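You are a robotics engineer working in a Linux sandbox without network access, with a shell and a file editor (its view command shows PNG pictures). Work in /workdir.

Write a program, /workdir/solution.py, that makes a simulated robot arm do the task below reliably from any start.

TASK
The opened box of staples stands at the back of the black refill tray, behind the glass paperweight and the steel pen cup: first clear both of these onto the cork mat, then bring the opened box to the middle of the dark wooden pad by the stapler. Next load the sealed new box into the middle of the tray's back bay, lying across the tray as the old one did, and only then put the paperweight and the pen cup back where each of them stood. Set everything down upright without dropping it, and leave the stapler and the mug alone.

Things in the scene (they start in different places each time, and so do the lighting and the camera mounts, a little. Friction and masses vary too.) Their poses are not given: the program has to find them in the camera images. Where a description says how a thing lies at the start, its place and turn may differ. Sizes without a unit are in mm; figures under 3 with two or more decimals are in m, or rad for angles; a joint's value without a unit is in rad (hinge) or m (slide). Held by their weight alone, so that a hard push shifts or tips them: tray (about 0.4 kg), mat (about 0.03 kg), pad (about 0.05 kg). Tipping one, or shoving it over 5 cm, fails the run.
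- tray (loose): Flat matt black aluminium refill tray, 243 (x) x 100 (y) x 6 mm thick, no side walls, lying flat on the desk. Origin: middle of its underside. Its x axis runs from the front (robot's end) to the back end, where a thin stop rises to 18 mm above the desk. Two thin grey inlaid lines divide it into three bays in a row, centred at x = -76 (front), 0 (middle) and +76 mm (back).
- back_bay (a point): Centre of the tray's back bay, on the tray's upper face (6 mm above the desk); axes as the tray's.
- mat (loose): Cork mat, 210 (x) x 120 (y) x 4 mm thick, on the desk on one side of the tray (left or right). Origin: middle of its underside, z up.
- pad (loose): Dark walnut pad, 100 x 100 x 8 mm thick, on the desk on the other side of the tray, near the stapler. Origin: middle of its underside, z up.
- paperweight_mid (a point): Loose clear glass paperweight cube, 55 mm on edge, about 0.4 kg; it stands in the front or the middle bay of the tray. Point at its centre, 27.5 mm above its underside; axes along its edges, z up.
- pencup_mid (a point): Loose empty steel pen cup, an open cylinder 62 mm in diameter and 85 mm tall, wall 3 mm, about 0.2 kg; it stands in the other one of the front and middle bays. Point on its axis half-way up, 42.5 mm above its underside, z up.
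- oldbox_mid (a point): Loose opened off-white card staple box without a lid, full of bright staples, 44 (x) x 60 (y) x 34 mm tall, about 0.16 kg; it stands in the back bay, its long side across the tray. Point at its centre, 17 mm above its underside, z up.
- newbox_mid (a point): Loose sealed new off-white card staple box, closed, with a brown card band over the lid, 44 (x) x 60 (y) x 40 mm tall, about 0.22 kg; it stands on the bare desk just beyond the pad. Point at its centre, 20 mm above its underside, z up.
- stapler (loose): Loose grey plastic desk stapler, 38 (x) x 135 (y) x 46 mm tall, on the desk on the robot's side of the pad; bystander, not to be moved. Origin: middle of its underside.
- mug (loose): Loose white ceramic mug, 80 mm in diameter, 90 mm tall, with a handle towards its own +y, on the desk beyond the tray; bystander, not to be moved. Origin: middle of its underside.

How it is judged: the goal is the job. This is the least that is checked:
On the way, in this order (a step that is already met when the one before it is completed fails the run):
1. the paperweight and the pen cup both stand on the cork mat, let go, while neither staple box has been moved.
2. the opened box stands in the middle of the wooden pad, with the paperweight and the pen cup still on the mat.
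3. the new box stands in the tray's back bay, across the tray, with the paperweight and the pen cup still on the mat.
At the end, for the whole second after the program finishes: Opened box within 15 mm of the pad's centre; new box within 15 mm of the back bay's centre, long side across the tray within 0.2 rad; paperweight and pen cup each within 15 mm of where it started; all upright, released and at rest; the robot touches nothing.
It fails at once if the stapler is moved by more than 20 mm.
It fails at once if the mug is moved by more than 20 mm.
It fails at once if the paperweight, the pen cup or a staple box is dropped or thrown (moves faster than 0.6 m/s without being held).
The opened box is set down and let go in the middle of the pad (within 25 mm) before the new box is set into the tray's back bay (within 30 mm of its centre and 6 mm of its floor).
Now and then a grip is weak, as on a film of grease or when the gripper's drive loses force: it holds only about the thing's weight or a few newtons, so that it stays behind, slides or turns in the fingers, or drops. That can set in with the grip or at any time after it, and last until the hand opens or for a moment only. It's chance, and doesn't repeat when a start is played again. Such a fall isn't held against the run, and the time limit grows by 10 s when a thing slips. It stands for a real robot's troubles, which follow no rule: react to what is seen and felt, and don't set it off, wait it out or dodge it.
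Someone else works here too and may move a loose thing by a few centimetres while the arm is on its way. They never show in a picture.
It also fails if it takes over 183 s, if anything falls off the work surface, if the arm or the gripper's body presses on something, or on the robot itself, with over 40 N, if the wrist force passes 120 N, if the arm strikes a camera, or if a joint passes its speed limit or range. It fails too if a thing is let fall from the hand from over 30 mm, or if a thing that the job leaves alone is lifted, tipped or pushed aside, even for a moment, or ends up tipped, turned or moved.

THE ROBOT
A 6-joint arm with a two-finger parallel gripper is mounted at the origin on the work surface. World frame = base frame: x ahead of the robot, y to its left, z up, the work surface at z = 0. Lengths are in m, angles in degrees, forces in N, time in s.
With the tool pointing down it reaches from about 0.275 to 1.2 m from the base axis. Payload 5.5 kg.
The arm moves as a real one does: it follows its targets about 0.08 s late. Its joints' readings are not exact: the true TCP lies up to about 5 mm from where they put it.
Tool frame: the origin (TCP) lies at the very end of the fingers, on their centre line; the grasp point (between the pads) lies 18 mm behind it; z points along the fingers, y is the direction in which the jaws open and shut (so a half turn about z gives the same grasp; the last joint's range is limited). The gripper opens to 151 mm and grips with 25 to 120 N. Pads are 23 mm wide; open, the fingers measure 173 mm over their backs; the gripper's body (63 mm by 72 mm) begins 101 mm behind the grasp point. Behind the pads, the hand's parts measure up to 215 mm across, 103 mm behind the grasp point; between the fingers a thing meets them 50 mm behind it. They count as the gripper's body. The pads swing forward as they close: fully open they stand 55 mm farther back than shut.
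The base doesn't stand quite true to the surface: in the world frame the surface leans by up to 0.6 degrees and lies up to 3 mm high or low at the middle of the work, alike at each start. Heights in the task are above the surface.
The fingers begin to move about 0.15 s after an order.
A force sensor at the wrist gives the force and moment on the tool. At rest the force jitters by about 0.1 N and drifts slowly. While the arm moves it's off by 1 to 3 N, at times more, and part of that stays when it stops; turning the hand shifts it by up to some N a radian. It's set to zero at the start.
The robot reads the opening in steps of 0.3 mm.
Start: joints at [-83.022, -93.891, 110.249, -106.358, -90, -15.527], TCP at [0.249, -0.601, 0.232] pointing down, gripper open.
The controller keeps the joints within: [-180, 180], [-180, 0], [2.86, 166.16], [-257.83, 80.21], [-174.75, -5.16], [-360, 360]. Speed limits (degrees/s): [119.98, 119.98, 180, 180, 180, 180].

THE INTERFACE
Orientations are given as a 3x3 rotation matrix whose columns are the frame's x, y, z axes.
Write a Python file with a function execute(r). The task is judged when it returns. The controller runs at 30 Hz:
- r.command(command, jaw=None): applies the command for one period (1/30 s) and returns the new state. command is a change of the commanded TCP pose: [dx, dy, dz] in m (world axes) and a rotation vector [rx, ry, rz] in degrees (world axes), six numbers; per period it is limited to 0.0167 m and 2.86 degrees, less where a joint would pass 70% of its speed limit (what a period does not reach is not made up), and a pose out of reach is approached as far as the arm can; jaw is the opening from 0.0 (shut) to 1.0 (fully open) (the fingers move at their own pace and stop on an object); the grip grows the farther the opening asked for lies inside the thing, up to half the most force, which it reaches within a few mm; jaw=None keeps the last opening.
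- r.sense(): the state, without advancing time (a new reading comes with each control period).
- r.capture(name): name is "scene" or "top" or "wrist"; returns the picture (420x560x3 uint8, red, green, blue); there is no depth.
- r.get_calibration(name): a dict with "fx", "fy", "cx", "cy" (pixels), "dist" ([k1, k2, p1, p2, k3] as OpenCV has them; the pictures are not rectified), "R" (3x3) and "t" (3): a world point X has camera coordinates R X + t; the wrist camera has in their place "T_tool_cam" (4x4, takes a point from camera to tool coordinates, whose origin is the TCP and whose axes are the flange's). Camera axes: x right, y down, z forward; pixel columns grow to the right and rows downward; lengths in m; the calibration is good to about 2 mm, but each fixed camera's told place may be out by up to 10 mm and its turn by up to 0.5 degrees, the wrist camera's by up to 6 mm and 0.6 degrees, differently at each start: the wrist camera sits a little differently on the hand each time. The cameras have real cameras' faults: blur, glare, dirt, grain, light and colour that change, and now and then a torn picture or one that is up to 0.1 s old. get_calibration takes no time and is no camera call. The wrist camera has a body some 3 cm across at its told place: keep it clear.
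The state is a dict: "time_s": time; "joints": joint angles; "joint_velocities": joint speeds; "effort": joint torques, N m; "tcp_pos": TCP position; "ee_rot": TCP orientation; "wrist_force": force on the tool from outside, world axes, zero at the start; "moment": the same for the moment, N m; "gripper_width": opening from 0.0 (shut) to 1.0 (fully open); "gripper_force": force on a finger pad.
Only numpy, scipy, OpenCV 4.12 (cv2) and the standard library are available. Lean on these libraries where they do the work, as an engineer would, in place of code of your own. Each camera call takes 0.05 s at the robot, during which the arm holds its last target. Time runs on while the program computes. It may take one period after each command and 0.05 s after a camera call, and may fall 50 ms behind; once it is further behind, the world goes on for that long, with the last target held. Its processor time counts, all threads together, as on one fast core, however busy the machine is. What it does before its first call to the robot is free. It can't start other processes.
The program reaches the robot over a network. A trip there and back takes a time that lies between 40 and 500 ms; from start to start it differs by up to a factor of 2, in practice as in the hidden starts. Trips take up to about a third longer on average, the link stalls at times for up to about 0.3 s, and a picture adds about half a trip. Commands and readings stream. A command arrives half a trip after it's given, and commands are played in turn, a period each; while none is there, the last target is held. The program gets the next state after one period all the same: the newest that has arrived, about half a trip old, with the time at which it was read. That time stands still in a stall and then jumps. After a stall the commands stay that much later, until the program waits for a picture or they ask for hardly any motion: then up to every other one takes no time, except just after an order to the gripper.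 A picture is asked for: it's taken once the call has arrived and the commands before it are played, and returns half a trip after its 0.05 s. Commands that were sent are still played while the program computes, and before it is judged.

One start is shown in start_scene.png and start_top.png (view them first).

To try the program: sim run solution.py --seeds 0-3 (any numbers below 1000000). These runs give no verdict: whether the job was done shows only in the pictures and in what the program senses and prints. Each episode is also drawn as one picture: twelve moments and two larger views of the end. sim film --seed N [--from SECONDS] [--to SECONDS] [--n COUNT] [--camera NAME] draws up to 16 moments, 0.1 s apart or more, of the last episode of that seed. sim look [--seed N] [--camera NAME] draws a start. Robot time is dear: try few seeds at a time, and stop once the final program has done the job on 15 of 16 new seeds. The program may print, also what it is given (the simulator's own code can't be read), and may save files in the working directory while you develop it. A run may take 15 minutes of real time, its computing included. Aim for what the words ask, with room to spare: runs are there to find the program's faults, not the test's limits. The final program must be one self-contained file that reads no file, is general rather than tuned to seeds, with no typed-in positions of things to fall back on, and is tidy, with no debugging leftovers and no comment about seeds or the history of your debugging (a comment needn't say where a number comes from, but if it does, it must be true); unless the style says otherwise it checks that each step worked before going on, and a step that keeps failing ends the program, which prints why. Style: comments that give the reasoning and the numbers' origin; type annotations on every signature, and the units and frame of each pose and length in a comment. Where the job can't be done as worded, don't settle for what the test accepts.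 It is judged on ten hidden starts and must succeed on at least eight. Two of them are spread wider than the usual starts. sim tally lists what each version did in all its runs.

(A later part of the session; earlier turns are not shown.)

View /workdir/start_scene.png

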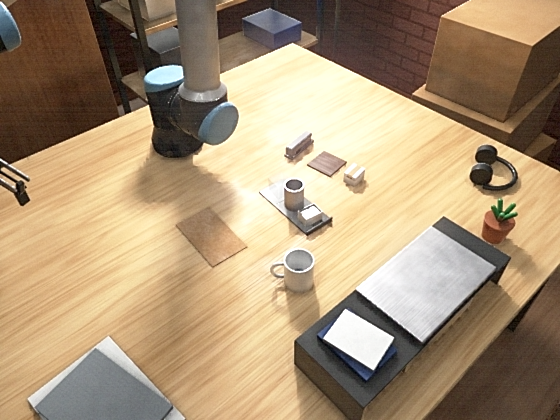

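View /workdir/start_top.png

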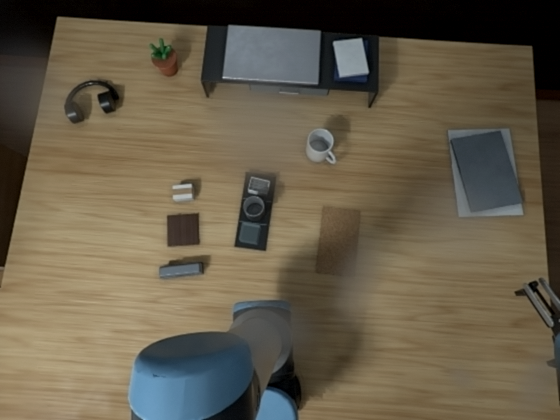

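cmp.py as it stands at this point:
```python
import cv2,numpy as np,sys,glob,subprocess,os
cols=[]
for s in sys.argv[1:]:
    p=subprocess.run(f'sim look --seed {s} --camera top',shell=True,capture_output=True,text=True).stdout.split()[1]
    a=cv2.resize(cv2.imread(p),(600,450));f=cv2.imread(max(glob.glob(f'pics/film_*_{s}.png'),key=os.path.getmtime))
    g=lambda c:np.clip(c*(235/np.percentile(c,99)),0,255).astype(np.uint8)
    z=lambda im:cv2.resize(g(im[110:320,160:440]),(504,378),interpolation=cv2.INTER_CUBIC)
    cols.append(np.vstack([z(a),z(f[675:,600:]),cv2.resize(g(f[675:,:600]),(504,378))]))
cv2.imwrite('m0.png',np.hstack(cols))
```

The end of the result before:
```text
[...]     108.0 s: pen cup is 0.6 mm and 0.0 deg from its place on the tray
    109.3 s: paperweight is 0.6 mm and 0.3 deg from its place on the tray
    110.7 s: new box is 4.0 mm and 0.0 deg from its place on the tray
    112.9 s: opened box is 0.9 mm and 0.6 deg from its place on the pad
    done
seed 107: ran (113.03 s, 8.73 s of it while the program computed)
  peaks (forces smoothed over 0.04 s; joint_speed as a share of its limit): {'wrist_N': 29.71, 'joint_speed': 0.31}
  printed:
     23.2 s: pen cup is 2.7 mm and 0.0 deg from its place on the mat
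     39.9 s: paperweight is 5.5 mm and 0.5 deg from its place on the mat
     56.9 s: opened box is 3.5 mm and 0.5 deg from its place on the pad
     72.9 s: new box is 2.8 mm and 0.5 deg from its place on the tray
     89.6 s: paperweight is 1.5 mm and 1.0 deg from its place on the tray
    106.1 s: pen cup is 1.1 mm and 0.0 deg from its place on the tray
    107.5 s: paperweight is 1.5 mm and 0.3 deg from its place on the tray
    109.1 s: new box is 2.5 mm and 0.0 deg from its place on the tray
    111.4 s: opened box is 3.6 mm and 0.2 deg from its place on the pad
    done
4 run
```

```bash
cd /workdir; python3 cmp.py 104 105 106 107
```

View /workdir/m0.png

```bash
cd /workdir; sim run solution.py --seeds 108-111 | tee f3.txt | grep -v drawn
```

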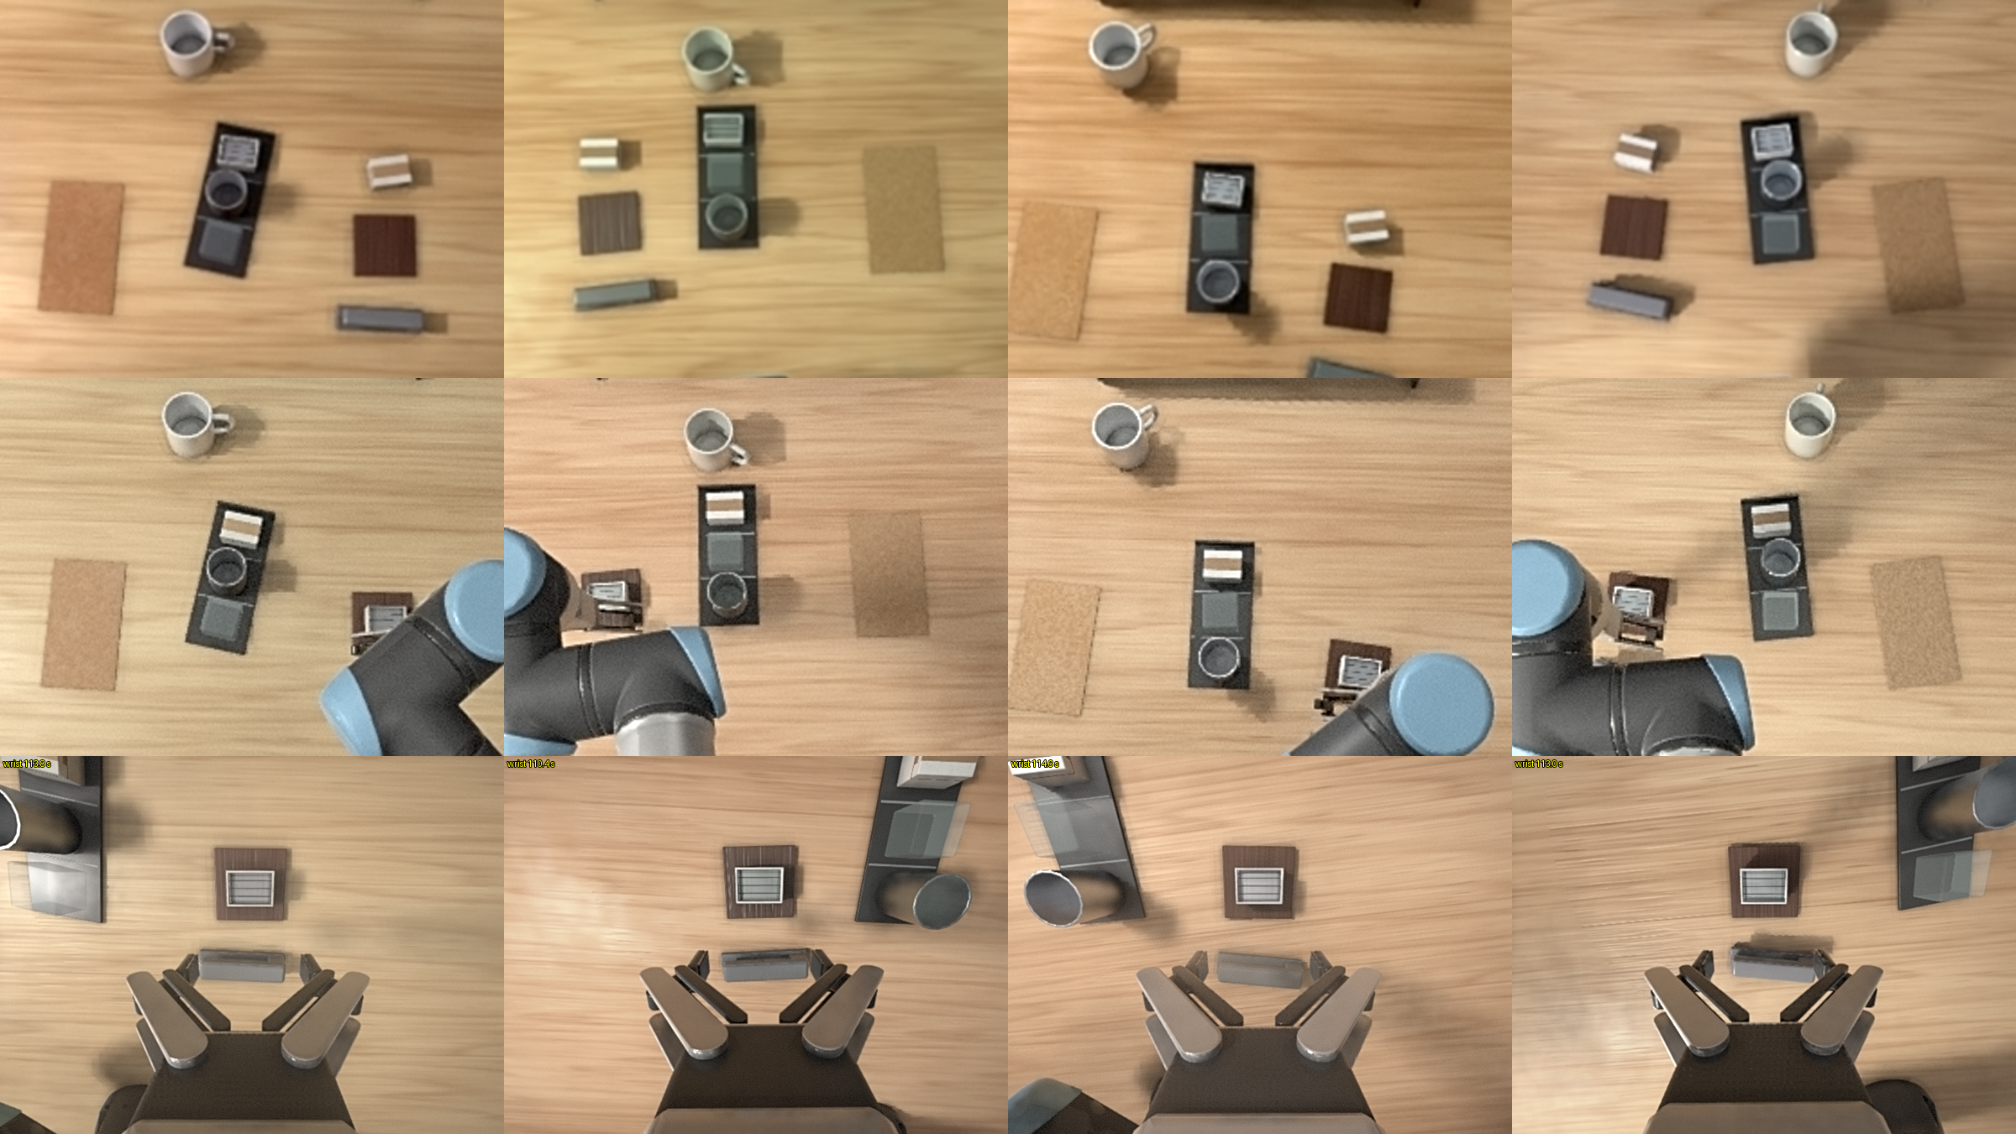

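```text
seed 108: ran (109.22 s, 8.91 s of it while the program computed)
  peaks (forces smoothed over 0.04 s; joint_speed as a share of its limit): {'wrist_N': 31.6, 'joint_speed': 0.29}; upsets: ['mat was moved 27 mm at 3.0 s']
  printed:
     22.4 s: pen cup is 4.5 mm and 0.0 deg from its place on the mat
     38.4 s: paperweight is 0.9 mm and 0.5 deg from its place on the mat
     54.6 s: opened box is 0.8 mm and 0.1 deg from its place on the pad
     69.7 s: new box is 1.5 mm and 0.4 deg from its place on the tray
     86.6 s: paperweight is 3.1 mm and 0.1 deg from its place on the tray
    102.4 s: pen cup is 0.8 mm and 0.0 deg from its place on the tray
    103.6 s: paperweight is 2.0 mm and 0.6 deg from its place on the tray
    105.2 s: new box is 1.5 mm and 0.6 deg from its place on the tray
    107.6 s: opened box is 1.4 mm and 0.5 deg from its place on the pad
    done
seed 109: ran (118.8 s, 9.29 s of it while the program computed)
  peaks (forces smoothed over 0.04 s; joint_speed as a share of its limit): {'wrist_N': 21.83, 'joint_speed': 0.3}
  printed:
     24.8 s: pen cup is 4.2 mm and 0.0 deg from its place on the mat
     41.9 s: paperweight is 1.1 mm and 1.3 deg from its place on the mat
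     60.8 s: opened box is 1.3 mm and 0.3 deg from its place on the pad
     78.3 s: new box is 1.6 mm and 0.1 deg from its place on the tray
     95.1 s: paperweight is 1.7 mm and 0.7 deg from its place on the tray
    111.8 s: pen cup is 1.0 mm and 0.0 deg from its place on the tray
    113.1 s: paperweight is 1.9 mm and 0.7 deg from its place on the tray
    114.8 s: new box is 1.6 mm and 0.1 deg from its place on the tray
    117.1 s: opened box is 1.3 mm and 0.1 deg from its place on the pad
    done
seed 110: ran (114.62 s, 9.35 s of it while the program computed)
  peaks (forces smoothed over 0.04 s; joint_speed as a share of its limit): {'wrist_N': 29.97, 'joint_speed': 0.35}
  printed:
     23.6 s: pen cup is 1.9 mm and 0.0 deg from its place on the mat
     41.0 s: paperweight is 1.2 mm and 0.6 deg from its place on the mat
     58.6 s: opened box is 1.5 mm and 0.8 deg from its place on the pad
     74.4 s: new box is 2.2 mm and 0.2 deg from its place on the tray
     91.2 s: paperweight is 0.5 mm and 0.2 deg from its place on the tray
    107.8 s: pen cup is 0.4 mm and 0.0 deg from its place on the tray
    109.2 s: paperweight is 0.1 mm and 0.8 deg from its place on the tray
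    110.5 s: new box is 1.2 mm and 0.1 deg from its place on the tray
    112.9 s: opened box is 1.3 mm and 0.7 deg from its place on the pad
    done
seed 111: ran (111.6 s, 9.02 s of it while the program computed)
  peaks (forces smoothed over 0.04 s; joint_speed as a share of its limit): {'wrist_N': 26.84, 'joint_speed': 0.32}
  printed:
     22.8 s: pen cup is 5.4 mm and 0.0 deg from its place on the mat
     39.5 s: paperweight is 2.9 mm and 1.5 deg from its place on the mat
     57.0 s: opened box is 2.5 mm and 0.3 deg from its place on the pad
     73.1 s: new box is 4.8 mm and 1.2 deg from its place on the tray
     89.2 s: paperweight is 3.4 mm and 0.3 deg from its place on the tray
    105.0 s: pen cup is 2.9 mm and 0.0 deg from its place on the tray
    106.3 s: paperweight is 3.1 mm and 0.1 deg from its place on the tray
    107.8 s: new box is 4.5 mm and 1.3 deg from its place on the tray
    109.9 s: opened box is 2.5 mm and 0.0 deg from its place on the pad
    done
4 run
```

```bash
cd /workdir; python3 cmp.py 108 109 110 111; cp m0.png m1.png; sim run solution.py --seeds 112-115 | tee f4.txt | grep -v drawn; python3 cmp.py 112 113 114 115
```

View /workdir/m1.png

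View /workdir/m0.png

```text
seed 112: ran (108.67 s, 9.27 s of it while the program computed)
  peaks (forces smoothed over 0.04 s; joint_speed as a share of its limit): {'wrist_N': 27.05, 'joint_speed': 0.29}
  printed:
     23.0 s: pen cup is 2.1 mm and 0.0 deg from its place on the mat
     38.7 s: paperweight is 4.6 mm and 1.6 deg from its place on the mat
     55.9 s: opened box is 1.1 mm and 0.1 deg from its place on the pad
     71.3 s: new box is 1.2 mm and 0.1 deg from its place on the tray
     87.1 s: paperweight is 1.7 mm and 0.0 deg from its place on the tray
    102.1 s: pen cup is 0.5 mm and 0.0 deg from its place on the tray
    103.2 s: paperweight is 1.8 mm and 0.0 deg from its place on the tray
    104.8 s: new box is 1.0 mm and 0.3 deg from its place on the tray
    107.0 s: opened box is 1.2 mm and 0.2 deg from its place on the pad
    done
seed 113: ran (119.29 s, 8.94 s of it while the program computed)
  peaks (forces smoothed over 0.04 s; joint_speed as a share of its limit): {'wrist_N': 23.7, 'joint_speed': 0.37}
  printed:
     24.4 s: pen cup is 5.4 mm and 0.0 deg from its place on the mat
     41.5 s: paperweight is 1.0 mm and 0.2 deg from its place on the mat
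     60.4 s: opened box is 1.6 mm and 0.4 deg from its place on the pad
     77.8 s: new box is 1.2 mm and 0.0 deg from its place on the tray
     95.3 s: paperweight is 1.3 mm and 0.2 deg from its place on the tray
    112.4 s: pen cup is 1.0 mm and 0.0 deg from its place on the tray
    113.8 s: paperweight is 1.2 mm and 0.0 deg from its place on the tray
    115.3 s: new box is 1.2 mm and 0.3 deg from its place on the tray
    117.6 s: opened box is 1.4 mm and 0.0 deg from its place on the pad
    done
seed 114: ran (112.68 s, 9.06 s of it while the program computed)
  peaks (forces smoothed over 0.04 s; joint_speed as a share of its limit): {'wrist_N': 25.1, 'joint_speed': 0.32}
  printed:
     22.6 s: pen cup is 2.1 mm and 0.0 deg from its place on the mat
     39.8 s: paperweight is 2.6 mm and 1.8 deg from its place on the mat
     57.0 s: opened box is 0.4 mm and 0.9 deg from its place on the pad
     73.0 s: new box is 2.0 mm and 0.0 deg from its place on the tray
     90.1 s: paperweight is 0.8 mm and 0.4 deg from its place on the tray
    106.2 s: pen cup is 0.2 mm and 0.0 deg from its place on the tray
    107.4 s: paperweight is 0.7 mm and 0.1 deg from its place on the tray
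    109.0 s: new box is 1.5 mm and 0.3 deg from its place on the tray
    111.0 s: opened box is 0.4 mm and 0.1 deg from its place on the pad
    done
seed 115: ran (111.81 s, 8.88 s of it while the program computed)
  peaks (forces smoothed over 0.04 s; joint_speed as a share of its limit): {'wrist_N': 25.64, 'joint_speed': 0.36}
  printed:
     23.5 s: pen cup is 4.7 mm and 0.0 deg from its place on the mat
     39.8 s: paperweight is 1.3 mm and 0.5 deg from its place on the mat
     56.4 s: opened box is 1.4 mm and 0.0 deg from its place on the pad
     72.2 s: new box is 0.8 mm and 0.3 deg from its place on the tray
     88.8 s: paperweight is 1.2 mm and 1.1 deg from its place on the tray
    105.3 s: pen cup is 0.9 mm and 0.0 deg from its place on the tray
    106.6 s: paperweight is 1.3 mm and 0.9 deg from its place on the tray
    107.9 s: new box is 0.8 mm and 0.3 deg from its place on the tray
    110.1 s: opened box is 1.5 mm and 0.6 deg from its place on the pad
    done
4 run
```

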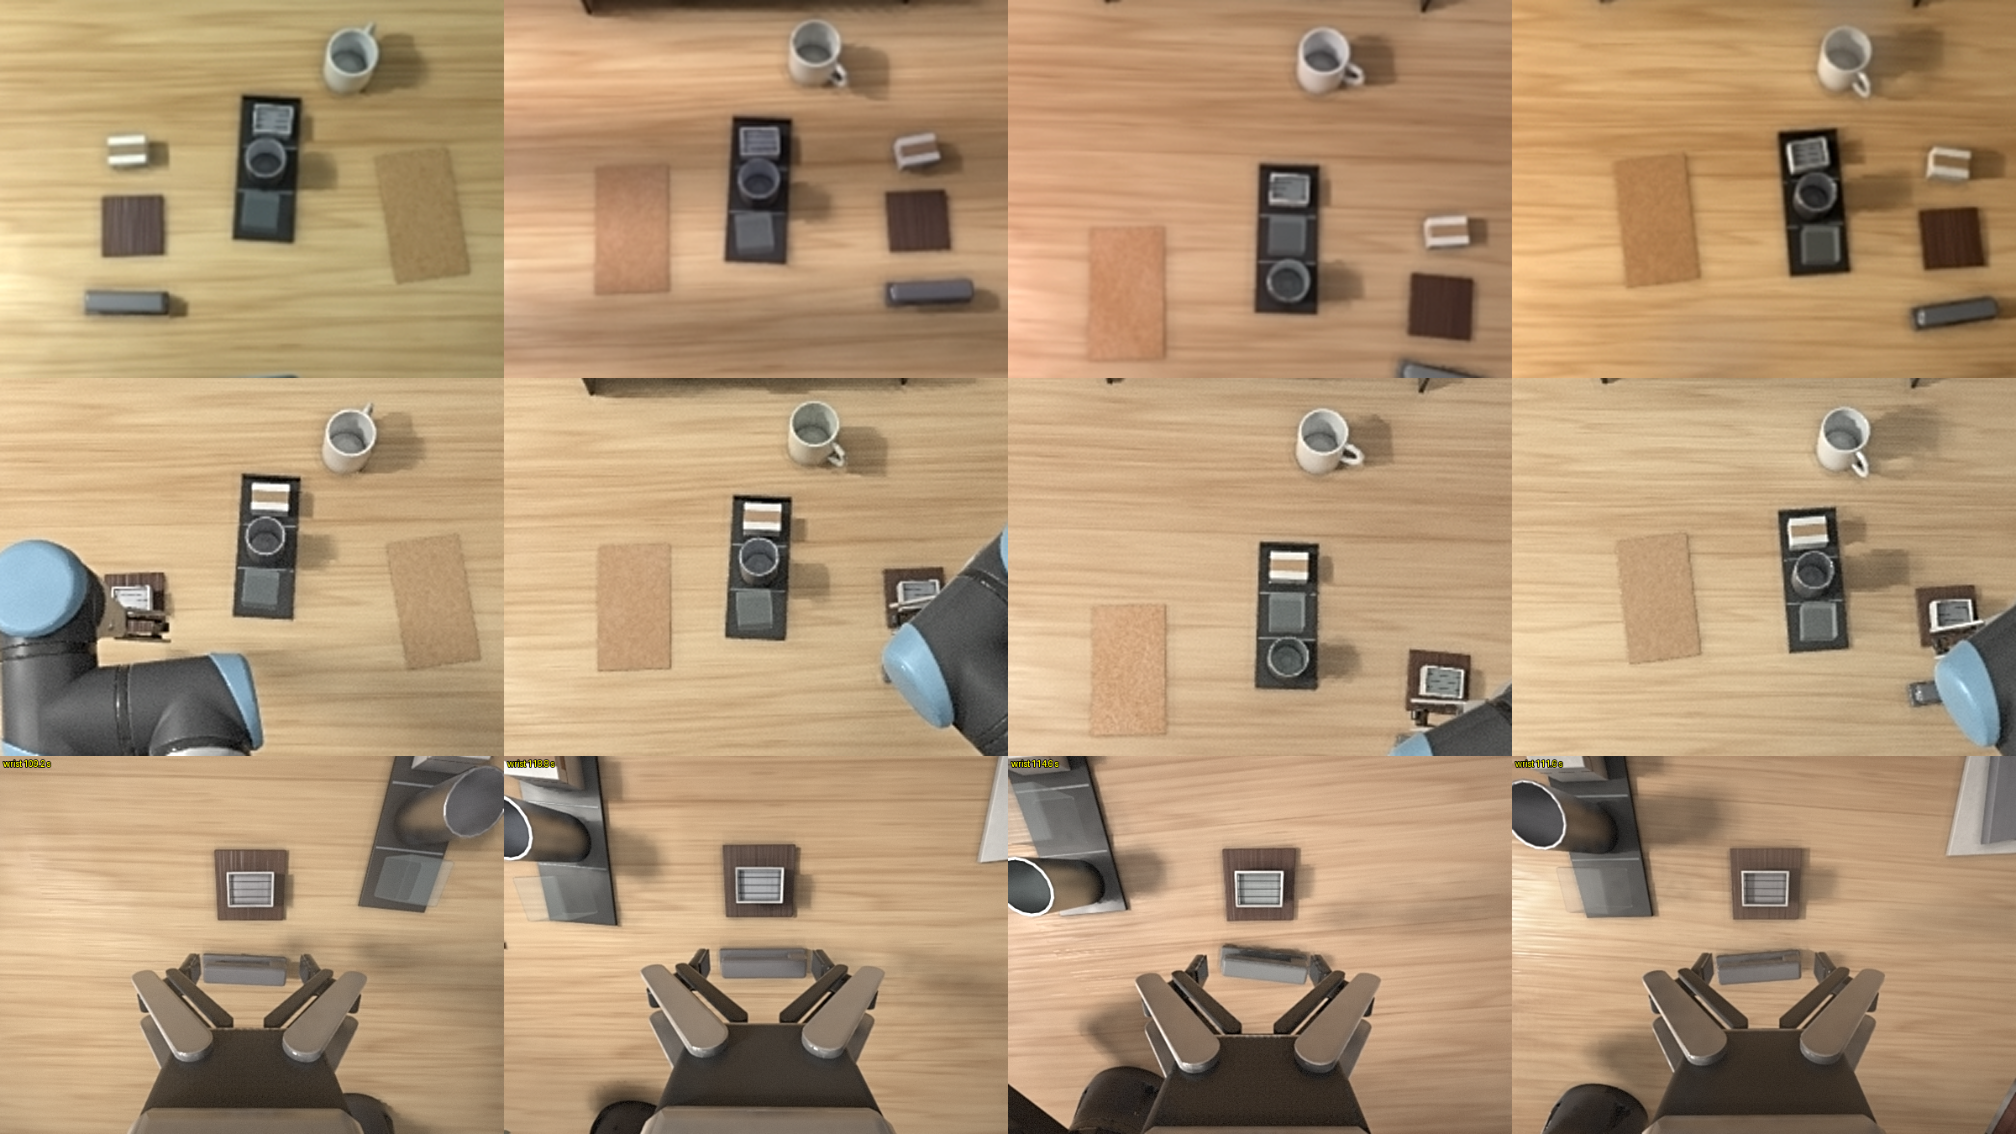

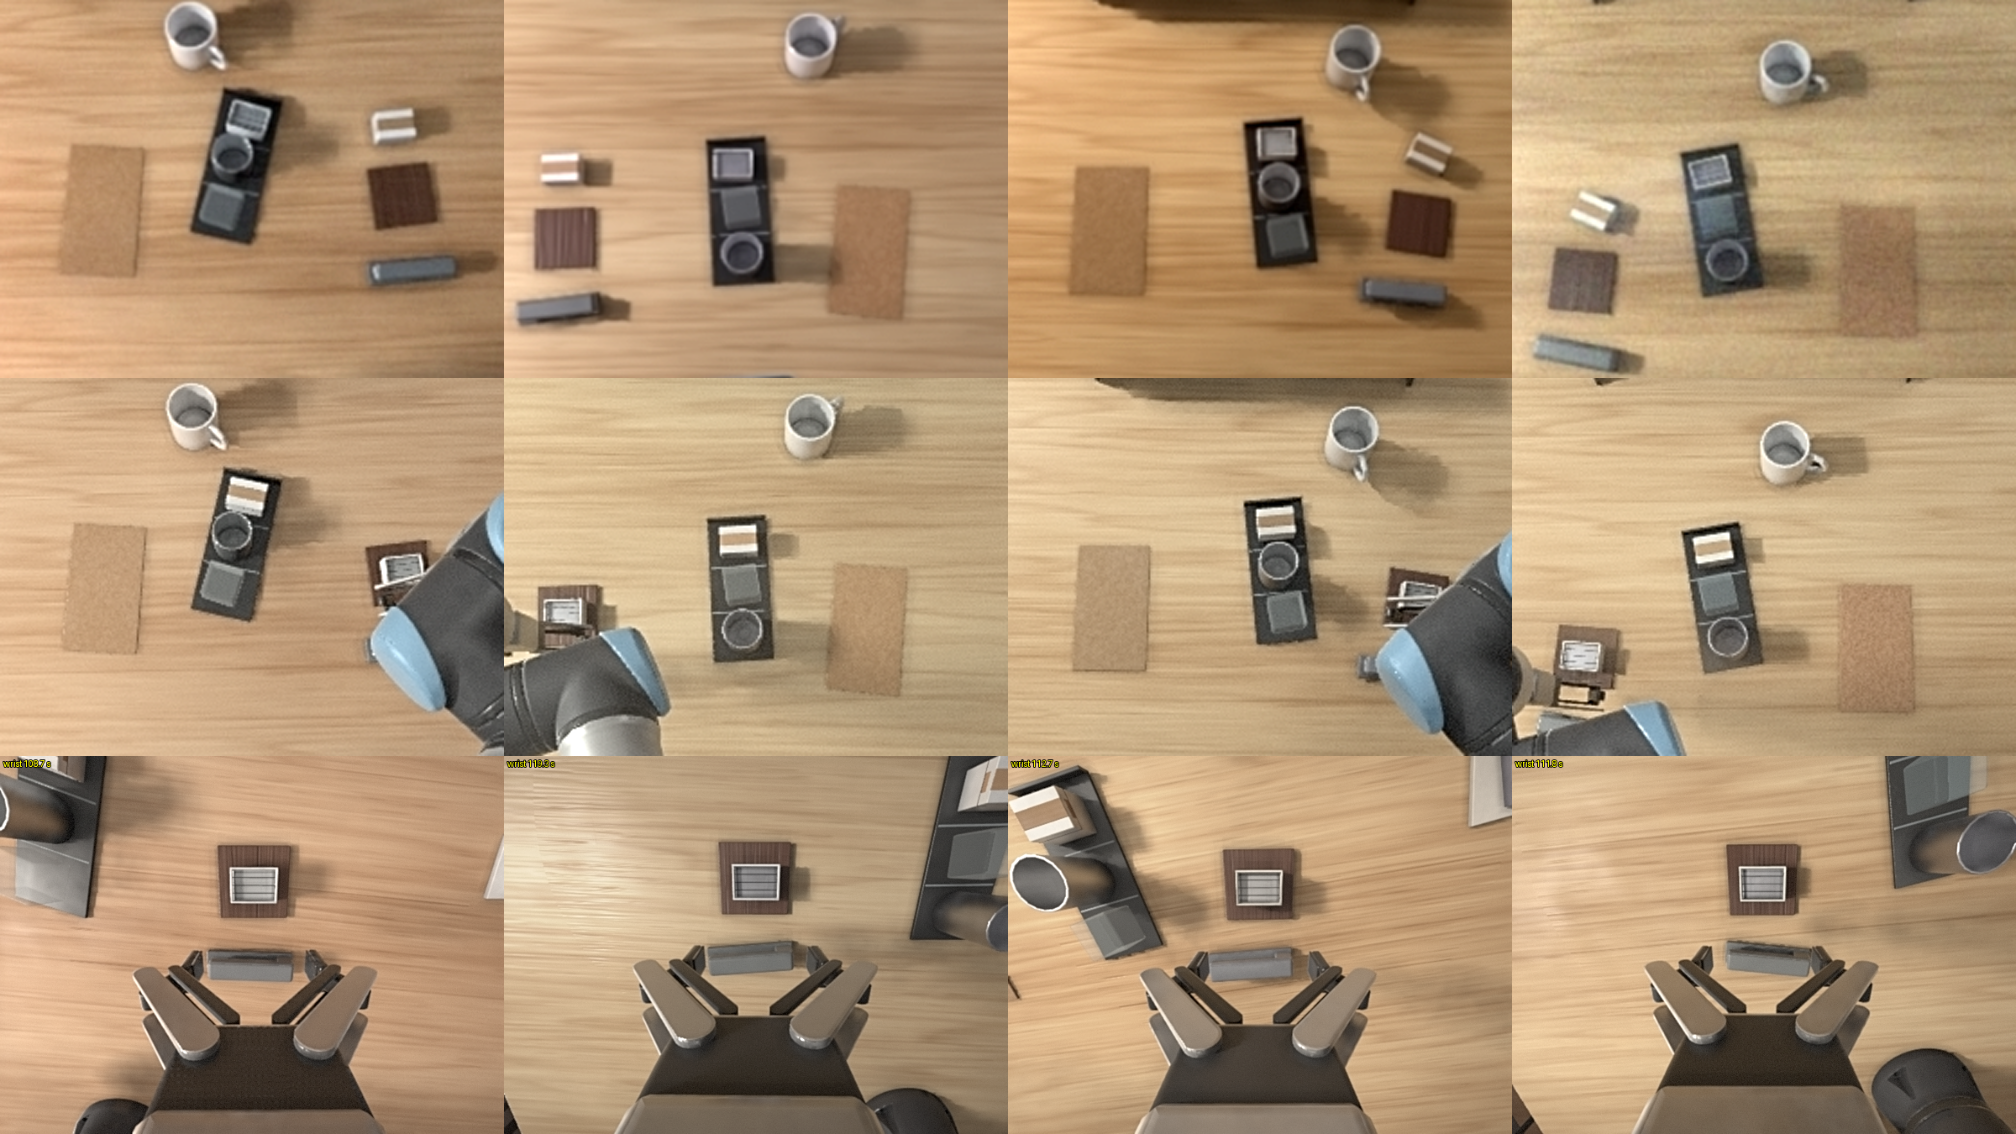

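```bash
cd /workdir && sim tally | tail -40; wc -l solution.py; python3 -m py_compile solution.py && echo ok
```

```text
version 1, probe.py: 1 runs, on seeds 0; peak wrist force 0 N, highest fall 0 mm, largest shift of a thing to be left alone 0 mm
version 2, probe.py: 9 runs, on seeds 0-5,14,23,29; peak wrist force 6 N, highest fall 0 mm, largest shift of a thing to be left alone 0 mm
version 3, dev.py: 2 runs, on seeds 0-1; peak wrist force 56 N, highest fall 0 mm, largest shift of a thing to be left alone 282 mm
version 4, dev.py: 3 runs, on seeds 0-2; peak wrist force 32 N, highest fall 0 mm, largest shift of a thing to be left alone 2 mm
version 5, dev.py: 3 runs, on seeds 14,23,29; peak wrist force 22 N, highest fall 0 mm, largest shift of a thing to be left alone 266 mm
version 6, dev.py: 6 runs, on seeds 3-6,23,29; peak wrist force 27 N, highest fall 0 mm, largest shift of a thing to be left alone 252 mm
version 7, dev.py: 5 runs, on seeds 6-9,23; peak wrist force 27 N, highest fall 0 mm, largest shift of a thing to be left alone 2 mm
version 8, dev.py: 1 runs, on seeds 7; peak wrist force 14 N, highest fall 32 mm, largest shift of a thing to be left alone 186 mm
version 9, dev.py: 1 runs, on seeds 5; peak wrist force 23 N, highest fall 35 mm, largest shift of a thing to be left alone 39 mm
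version 10, dev.py: 1 runs, on seeds 7; peak wrist force 35 N, highest fall 0 mm, largest shift of a thing to be left alone 2 mm
version 11, dev.py: 1 runs, on seeds 8; peak wrist force 21 N, highest fall 35 mm, largest shift of a thing to be left alone 2 mm
version 12, solution.py as it stands: 16 runs, on seeds 100-115; peak wrist force 32 N, highest fall 0 mm, largest shift of a thing to be left alone 2 mm
970 solution.py
ok
```

```bash
cd /workdir && sim tally --help 2>&1 | head -20; ls -lt | head -60; sim film --seed 5 --n 16 --camera top; for f in $(grep -l "seed 5" /tmp/bash_jobs.*/*/stdout 2>/dev/null); do ls -l --time-style=full-iso $f; done
```

```text
usage: sim tally [-h] [program]

positional arguments:
  program

options:
  -h, --help  show this help message and exit
total 28784
drwxr-xr-x 2 agent agent    4096 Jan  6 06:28 __pycache__
-rw-r--r-- 1 agent agent 2883997 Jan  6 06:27 m0.png
drwxr-xr-x 2 agent agent    4096 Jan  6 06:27 pics
-rw-r--r-- 1 agent agent    3608 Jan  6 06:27 f4.txt
-rw-r--r-- 1 agent agent 2769028 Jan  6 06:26 m1.png
-rw-r--r-- 1 agent agent    3648 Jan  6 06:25 f3.txt
-rw-r--r-- 1 agent agent    3652 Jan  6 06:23 f2.txt
-rw-r--r-- 1 agent agent     603 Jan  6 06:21 cmp.py
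-rw-r--r-- 1 agent agent    3692 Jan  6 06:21 f1.txt
drwxr-xr-x 2 agent agent    4096 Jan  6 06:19 d
-rw-r--r-- 1 agent agent    2125 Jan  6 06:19 out.txt
-rw-r--r-- 1 agent agent   52666 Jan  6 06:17 dev.py
-rw-r--r-- 1 agent agent   51525 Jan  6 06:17 e2.py
-rw-r--r-- 1 agent agent    1141 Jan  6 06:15 rec.py
-rw-r--r-- 1 agent agent   50592 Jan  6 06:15 solution.py
-rw-r--r-- 1 agent agent 2449960 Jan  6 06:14 m5.png
-rw-r--r-- 1 agent agent   21723 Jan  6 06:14 job.py
-rw-r--r-- 1 agent agent 2344162 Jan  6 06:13 m7.png
-rw-r--r-- 1 agent agent     908 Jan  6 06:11 drop.py
-rw-r--r-- 1 agent agent   47014 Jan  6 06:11 e1.py
-rw-r--r-- 1 agent agent   19191 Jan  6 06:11 vis.py
-rw-r--r-- 1 agent agent    1721 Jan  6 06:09 t11.py
-rw-r--r-- 1 agent agent   19390 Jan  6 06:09 visx.py
-rw-r--r-- 1 agent agent 2892517 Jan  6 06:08 m8.png
-rw-r--r-- 1 agent agent     994 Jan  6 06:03 t9.py
-rw-r--r-- 1 agent agent    1587 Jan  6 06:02 t10.py
-rw-r--r-- 1 agent agent 3357043 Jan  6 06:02 m29.png
-rw-r--r-- 1 agent agent 4772401 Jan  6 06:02 m6.png
-rw-r--r-- 1 agent agent 1134119 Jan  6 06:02 m23.png
-rw-r--r-- 1 agent agent    1295 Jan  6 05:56 t8.py
-rw-r--r-- 1 agent agent     934 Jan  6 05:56 t7.py
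-rw-r--r-- 1 agent agent    2415 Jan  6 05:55 t5.py
-rw-r--r-- 1 agent agent     550 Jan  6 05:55 t4.py
-rw-r--r-- 1 agent agent 3211915 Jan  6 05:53 m14.png
-rw-r--r-- 1 agent agent     263 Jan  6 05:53 t6.py
-rw-r--r-- 1 agent agent    6100 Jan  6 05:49 act.py
-rw-r--r-- 1 agent agent     980 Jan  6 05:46 t3.py
-rw-r--r-- 1 agent agent    2852 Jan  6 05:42 u.py
-rwxr-xr-x 1 agent agent     247 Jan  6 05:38 go.sh
-rw-r--r-- 1 agent agent    2309 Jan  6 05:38 exp.py
-rw-r--r-- 1 agent agent    1575 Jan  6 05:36 t2.py
-rw-r--r-- 1 agent agent     447 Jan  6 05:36 t1.py
-rw-r--r-- 1 agent agent    1375 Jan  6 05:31 probe.py
-rw-r--r-- 1 agent agent 2598322 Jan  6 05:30 m.png
-rw-r--r-- 1 agent agent  389461 Jan  1  1970 start_scene.png
-rw-r--r-- 1 agent agent  246993 Jan  1  1970 start_top.png
picture: /workdir/pics/part_1_5.png
```

View /workdir/pics/part_1_5.png

```bash
cd /workdir && cat drop.py; cat out.txt; ls -lt pics | head -50; cat f1.txt | head -30
```

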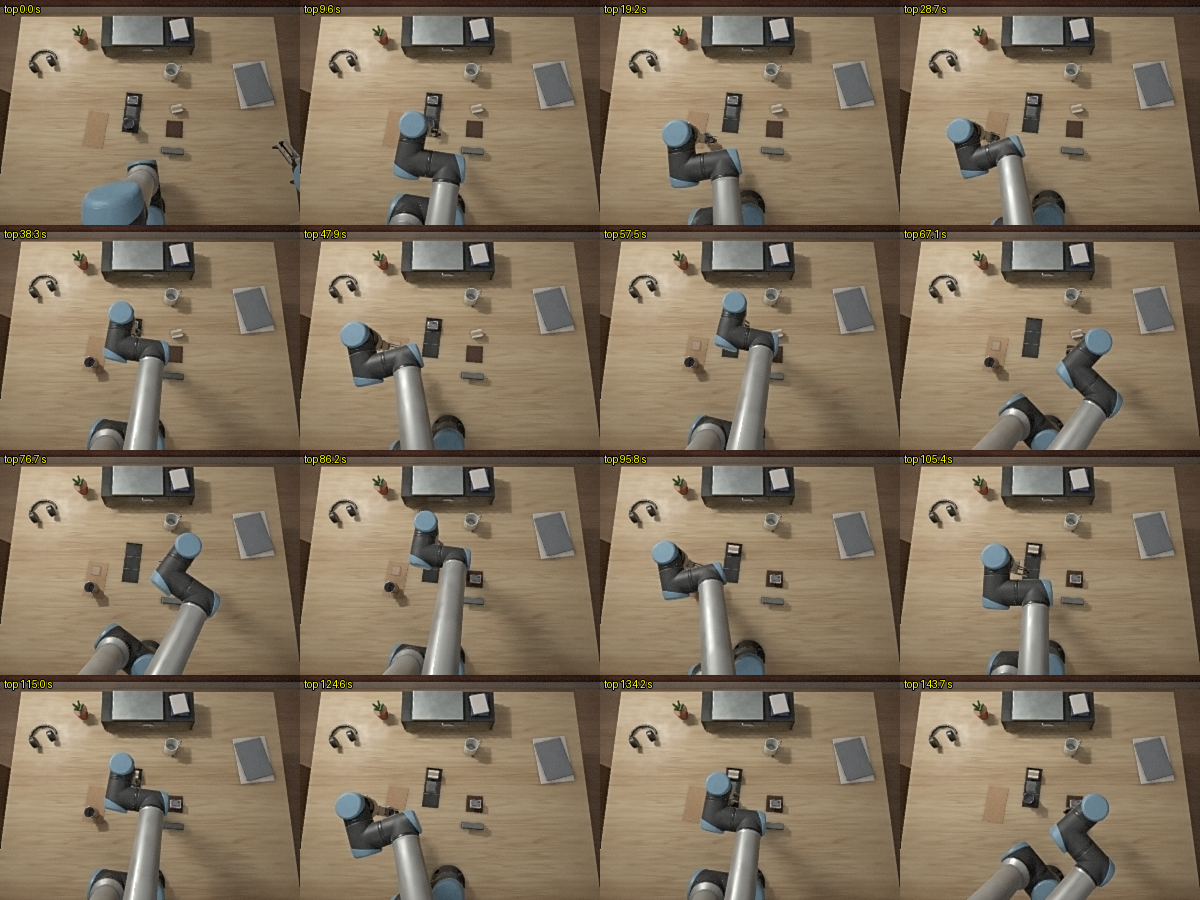

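```text

# ---- development only: lose the thing part of the way along chosen carries
_om=Arm.move;_n=[0];_plan=PLAN
def _move(self,waypoints,speed,opening=None,watch=lambda:None,rest=True):
    if speed==CARRY_SPEED and np.linalg.norm((waypoints[-1]-self.goal)[:2])>.15:
        _n[0]+=1;d=_plan.get(_n[0])
        if d:
            p0=self.goal.copy();p1=waypoints[-1];k=[0];w=self.opening;cmd=self.robot.command
            def command(c,jaw=None):
                if k[0] or (np.linalg.norm((self.goal-p0)[:2])>d if d>0 else np.linalg.norm((self.goal-p1)[:2])<-d):
                    k[0]+=1
                    if k[0]==1: jaw=(w+.004)/.151;print('FORCED DROP',self.state['time_s'],self.goal)
                    if k[0]==7: jaw=(w-.008)/.151;self.robot.command=cmd
                return cmd(c,jaw)
            self.robot.command=command
    return _om(self,waypoints,speed,opening,watch,rest)
Arm.move=_move
seed 8: ran (148.28 s, 12.64 s of it while the program computed)
  peaks (forces smoothed over 0.04 s; joint_speed as a share of its limit): {'wrist_N': 20.76, 'joint_speed': 0.37}; upsets: ['mat was moved 16 mm at 13.9 s']
  printed:
     22.2 s: pen cup is 15.8 mm and 0.0 deg from its place on the mat
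    FORCED DROP 29.925 [0.4226 0.166  0.0689 0.0176]
     30.4 s: paperweight: it slipped out of the fingers
     32.3 s: paperweight is 74.8 mm and 15.8 deg from its place on the mat
     35.2 s: paperweight is 74.3 mm and 16.4 deg from its place on the mat
     46.7 s: paperweight is 1.5 mm and 2.9 deg from its place on the mat
     53.3 s: opened box: it slipped out of the fingers
     55.2 s: opened box is 336.6 mm and 6.1 deg from its place on the pad
     58.1 s: opened box is 337.4 mm and 6.0 deg from its place on the pad
     60.5 s: opened box: it slipped out of the fingers
     62.4 s: opened box is 340.8 mm and 5.4 deg from its place on the pad
     65.3 s: opened box is 341.4 mm and 5.1 deg from its place on the pad
     78.2 s: opened box is 1.5 mm and 0.4 deg from its place on the pad
    FORCED DROP 86.475 [ 0.5697 -0.0319  0.057   0.1152]
     87.0 s: new box: it slipped out of the fingers
     88.9 s: new box is 62.4 mm and 5.9 deg from its place on the tray
     92.1 s: new box is 62.6 mm and 8.4 deg from its place on the tray
    102.5 s: new box is 2.8 mm and 2.0 deg from its place on the tray
    118.7 s: paperweight is 2.0 mm and 0.3 deg from its place on the tray
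    FORCED DROP 126.3917 [0.5061 0.0618 0.0934 0.1456]
    127.0 s: pen cup: it slipped out of the fingers
    128.5 s: pen cup is 11.4 mm and 0.0 deg from its place on the tray
    131.2 s: pen cup is 11.8 mm and 0.0 deg from its place on the tray
    141.3 s: pen cup is 0.6 mm and 0.0 deg from its place on the tray
    142.5 s: paperweight is 1.9 mm and 0.3 deg from its place on the tray
    144.1 s: new box is 2.6 mm and 1.6 deg from its place on the tray
    146.4 s: opened box is 1.0 mm and 0.3 deg from its place on the pad
    done
    REC 13751
seed 8 drawn, picture: /workdir/pics/film_33_8.png
1 run
total 103132
-rw-r--r-- 1 agent agent 1408514 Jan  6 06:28 part_1_5.png
-rw-r--r-- 1 agent agent  306334 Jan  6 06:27 look_48.png
-rw-r--r-- 1 agent agent  248052 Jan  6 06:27 look_47.png
-rw-r--r-- 1 agent agent  247413 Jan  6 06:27 look_46.png
-rw-r--r-- 1 agent agent  268068 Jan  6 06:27 look_45.png
-rw-r--r-- 1 agent agent 1874069 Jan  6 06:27 film_49_115.png
-rw-r--r-- 1 agent agent 1944472 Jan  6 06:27 film_49_114.png
-rw-r--r-- 1 agent agent 1915312 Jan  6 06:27 film_49_113.png
-rw-r--r-- 1 agent agent 1924794 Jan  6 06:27 film_49_112.png
-rw-r--r-- 1 agent agent  245663 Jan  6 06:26 look_44.png
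-rw-r--r-- 1 agent agent  247451 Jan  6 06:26 look_43.png
-rw-r--r-- 1 agent agent  255833 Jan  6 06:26 look_42.png
-rw-r--r-- 1 agent agent  241098 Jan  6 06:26 look_41.png
-rw-r--r-- 1 agent agent 1935395 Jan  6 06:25 film_45_111.png
-rw-r--r-- 1 agent agent 1889365 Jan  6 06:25 film_45_110.png
-rw-r--r-- 1 agent agent 1914134 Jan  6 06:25 film_45_109.png
-rw-r--r-- 1 agent agent 1882359 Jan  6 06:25 film_45_108.png
-rw-r--r-- 1 agent agent  255745 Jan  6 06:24 look_40.png
-rw-r--r-- 1 agent agent  233525 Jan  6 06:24 look_39.png
-rw-r--r-- 1 agent agent  248815 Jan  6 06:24 look_38.png
-rw-r--r-- 1 agent agent  245208 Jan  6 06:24 look_37.png
-rw-r--r-- 1 agent agent 1935754 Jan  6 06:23 film_41_107.png
-rw-r--r-- 1 agent agent 1879701 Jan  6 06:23 film_41_106.png
-rw-r--r-- 1 agent agent 1913617 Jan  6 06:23 film_41_105.png
-rw-r--r-- 1 agent agent 1903090 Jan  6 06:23 film_41_104.png
-rw-r--r-- 1 agent agent  244461 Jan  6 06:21 look_36.png
-rw-r--r-- 1 agent agent  244833 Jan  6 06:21 look_35.png
-rw-r--r-- 1 agent agent  245228 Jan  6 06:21 look_34.png
-rw-r--r-- 1 agent agent  281300 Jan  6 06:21 look_33.png
-rw-r--r-- 1 agent agent 1932179 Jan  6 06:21 film_37_103.png
-rw-r--r-- 1 agent agent 1899383 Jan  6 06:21 film_37_102.png
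-rw-r--r-- 1 agent agent 1905862 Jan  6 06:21 film_37_101.png
-rw-r--r-- 1 agent agent 1931261 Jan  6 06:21 film_37_100.png
-rw-r--r-- 1 agent agent 1868561 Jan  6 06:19 film_33_8.png
-rw-r--r-- 1 agent agent 1855156 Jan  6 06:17 film_32_7.png
-rw-r--r-- 1 agent agent 1383237 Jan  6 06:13 part_0_7.png
-rw-r--r-- 1 agent agent 1926846 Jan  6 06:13 film_31_5.png
-rw-r--r-- 1 agent agent 1818712 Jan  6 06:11 film_30_7.png
-rw-r--r-- 1 agent agent 1914477 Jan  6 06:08 film_29_9.png
-rw-r--r-- 1 agent agent 1866822 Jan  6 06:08 film_29_8.png
-rw-r--r-- 1 agent agent 1832473 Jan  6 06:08 film_29_7.png
-rw-r--r-- 1 agent agent 1911916 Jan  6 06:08 film_29_6.png
-rw-r--r-- 1 agent agent 1889110 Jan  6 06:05 film_25_23.png
-rw-r--r-- 1 agent agent 1911298 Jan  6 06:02 film_24_6.png
-rw-r--r-- 1 agent agent 1897514 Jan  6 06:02 film_24_5.png
-rw-r--r-- 1 agent agent 1849072 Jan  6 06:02 film_24_4.png
-rw-r--r-- 1 agent agent 1928165 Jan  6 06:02 film_24_3.png
-rw-r--r-- 1 agent agent 1897913 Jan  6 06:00 film_20_29.png
-rw-r--r-- 1 agent agent 1870160 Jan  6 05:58 film_19_23.png
seed 100: ran (118.62 s, 8.98 s of it while the program computed)
  peaks (forces smoothed over 0.04 s; joint_speed as a share of its limit): {'wrist_N': 24.59, 'joint_speed': 0.37}
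  printed:
     24.4 s: pen cup is 3.5 mm and 0.0 deg from its place on the mat
     41.9 s: paperweight is 1.2 mm and 0.1 deg from its place on the mat
     60.5 s: opened box is 0.3 mm and 0.1 deg from its place on the pad
     77.8 s: new box is 1.3 mm and 0.7 deg from its place on the tray
     94.4 s: paperweight is 0.8 mm and 1.4 deg from its place on the tray
    111.8 s: pen cup is 0.6 mm and 0.0 deg from its place on the tray
    113.1 s: paperweight is 0.8 mm and 0.7 deg from its place on the tray
    114.5 s: new box is 1.4 mm and 0.0 deg from its place on the tray
    116.9 s: opened box is 0.2 mm and 0.1 deg from its place on the pad
    done
seed 101: ran (104.67 s, 8.62 s of it while the program computed)
  peaks (forces smoothed over 0.04 s; joint_speed as a share of its limit): {'wrist_N': 19.79, 'joint_speed': 0.3}
  printed:
     20.9 s: pen cup is 3.4 mm and 0.0 deg from its place on the mat
     36.5 s: paperweight is 1.7 mm and 0.4 deg from its place on the mat
     52.3 s: opened box is 2.2 mm and 0.6 deg from its place on the pad
     67.1 s: new box is 2.6 mm and 0.2 deg from its place on the tray
     82.6 s: paperweight is 2.5 mm and 0.2 deg from its place on the tray
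     98.1 s: pen cup is 1.3 mm and 0.0 deg from its place on the tray
     99.3 s: paperweight is 2.2 mm and 0.2 deg from its place on the tray
    100.8 s: new box is 2.8 mm and 0.9 deg from its place on the tray
    103.0 s: opened box is 2.4 mm and 0.5 deg from its place on the pad
    done
seed 102: ran (107.22 s, 8.96 s of it while the program computed)
  peaks (forces smoothed over 0.04 s; joint_speed as a share of its limit): {'wrist_N': 23.69, 'joint_speed': 0.3}; upsets: ['mat was moved 26 mm at 3.3 s']
  printed:
     22.8 s: pen cup is 6.8 mm and 0.0 deg from its place on the mat
```

```bash
cd /workdir && sim film --seed 5 --from 0 --to 143.7 --n 2 --camera top; sim film --seed 5 --from 14 --to 34 --n 16 --camera scene; ls /tmp/bash_jobs.*/ | wc -l; grep -l "FORCED" /tmp/bash_jobs.*/*/stdout 2>/dev/null
```

View /workdir/pics/film_31_5.png

```text
picture: /workdir/pics/part_2_5.png
picture: /workdir/pics/part_3_5.png
1
```

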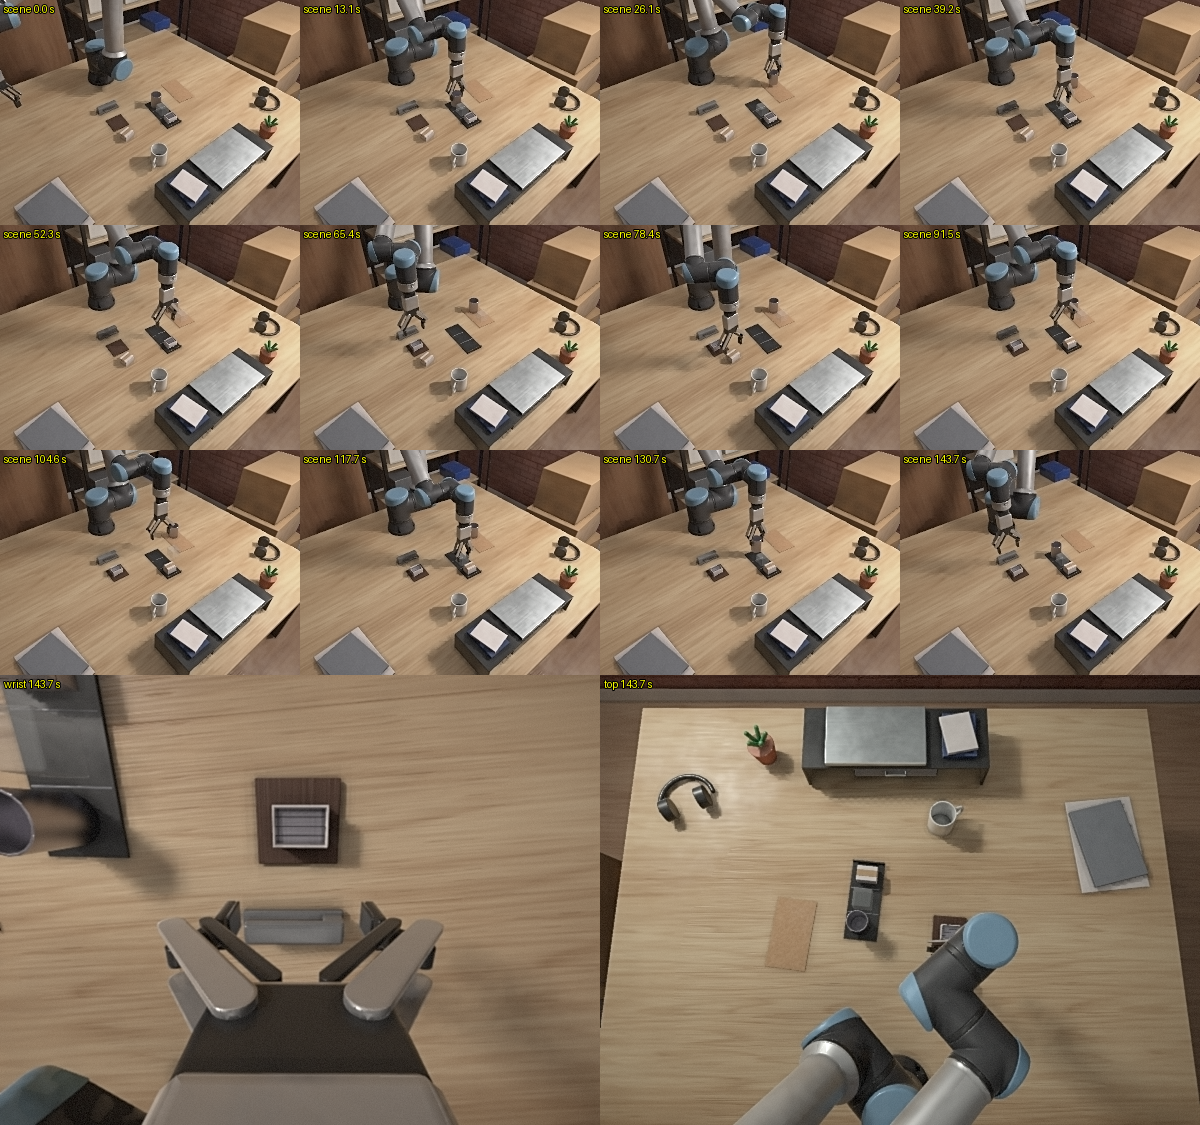

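View /workdir/pics/part_2_5.png

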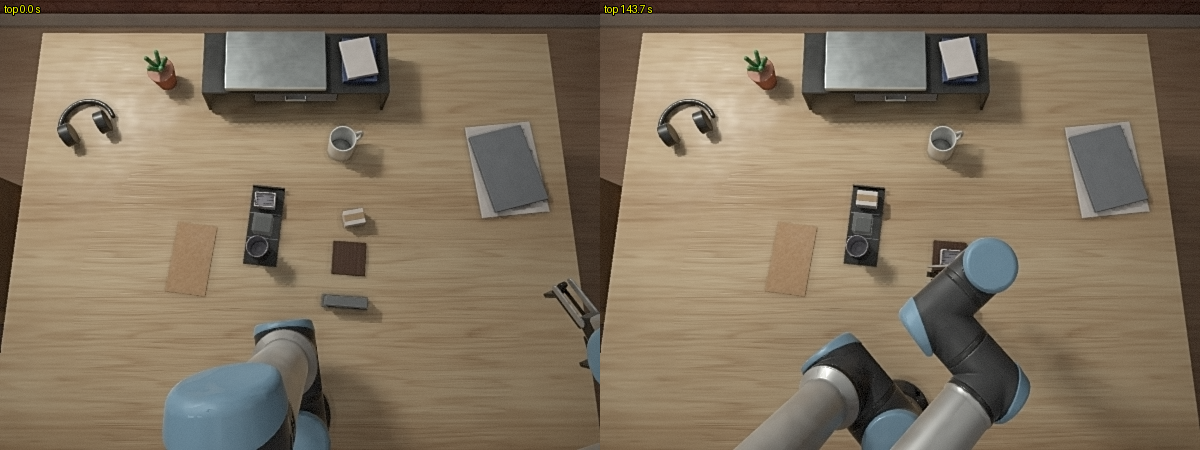

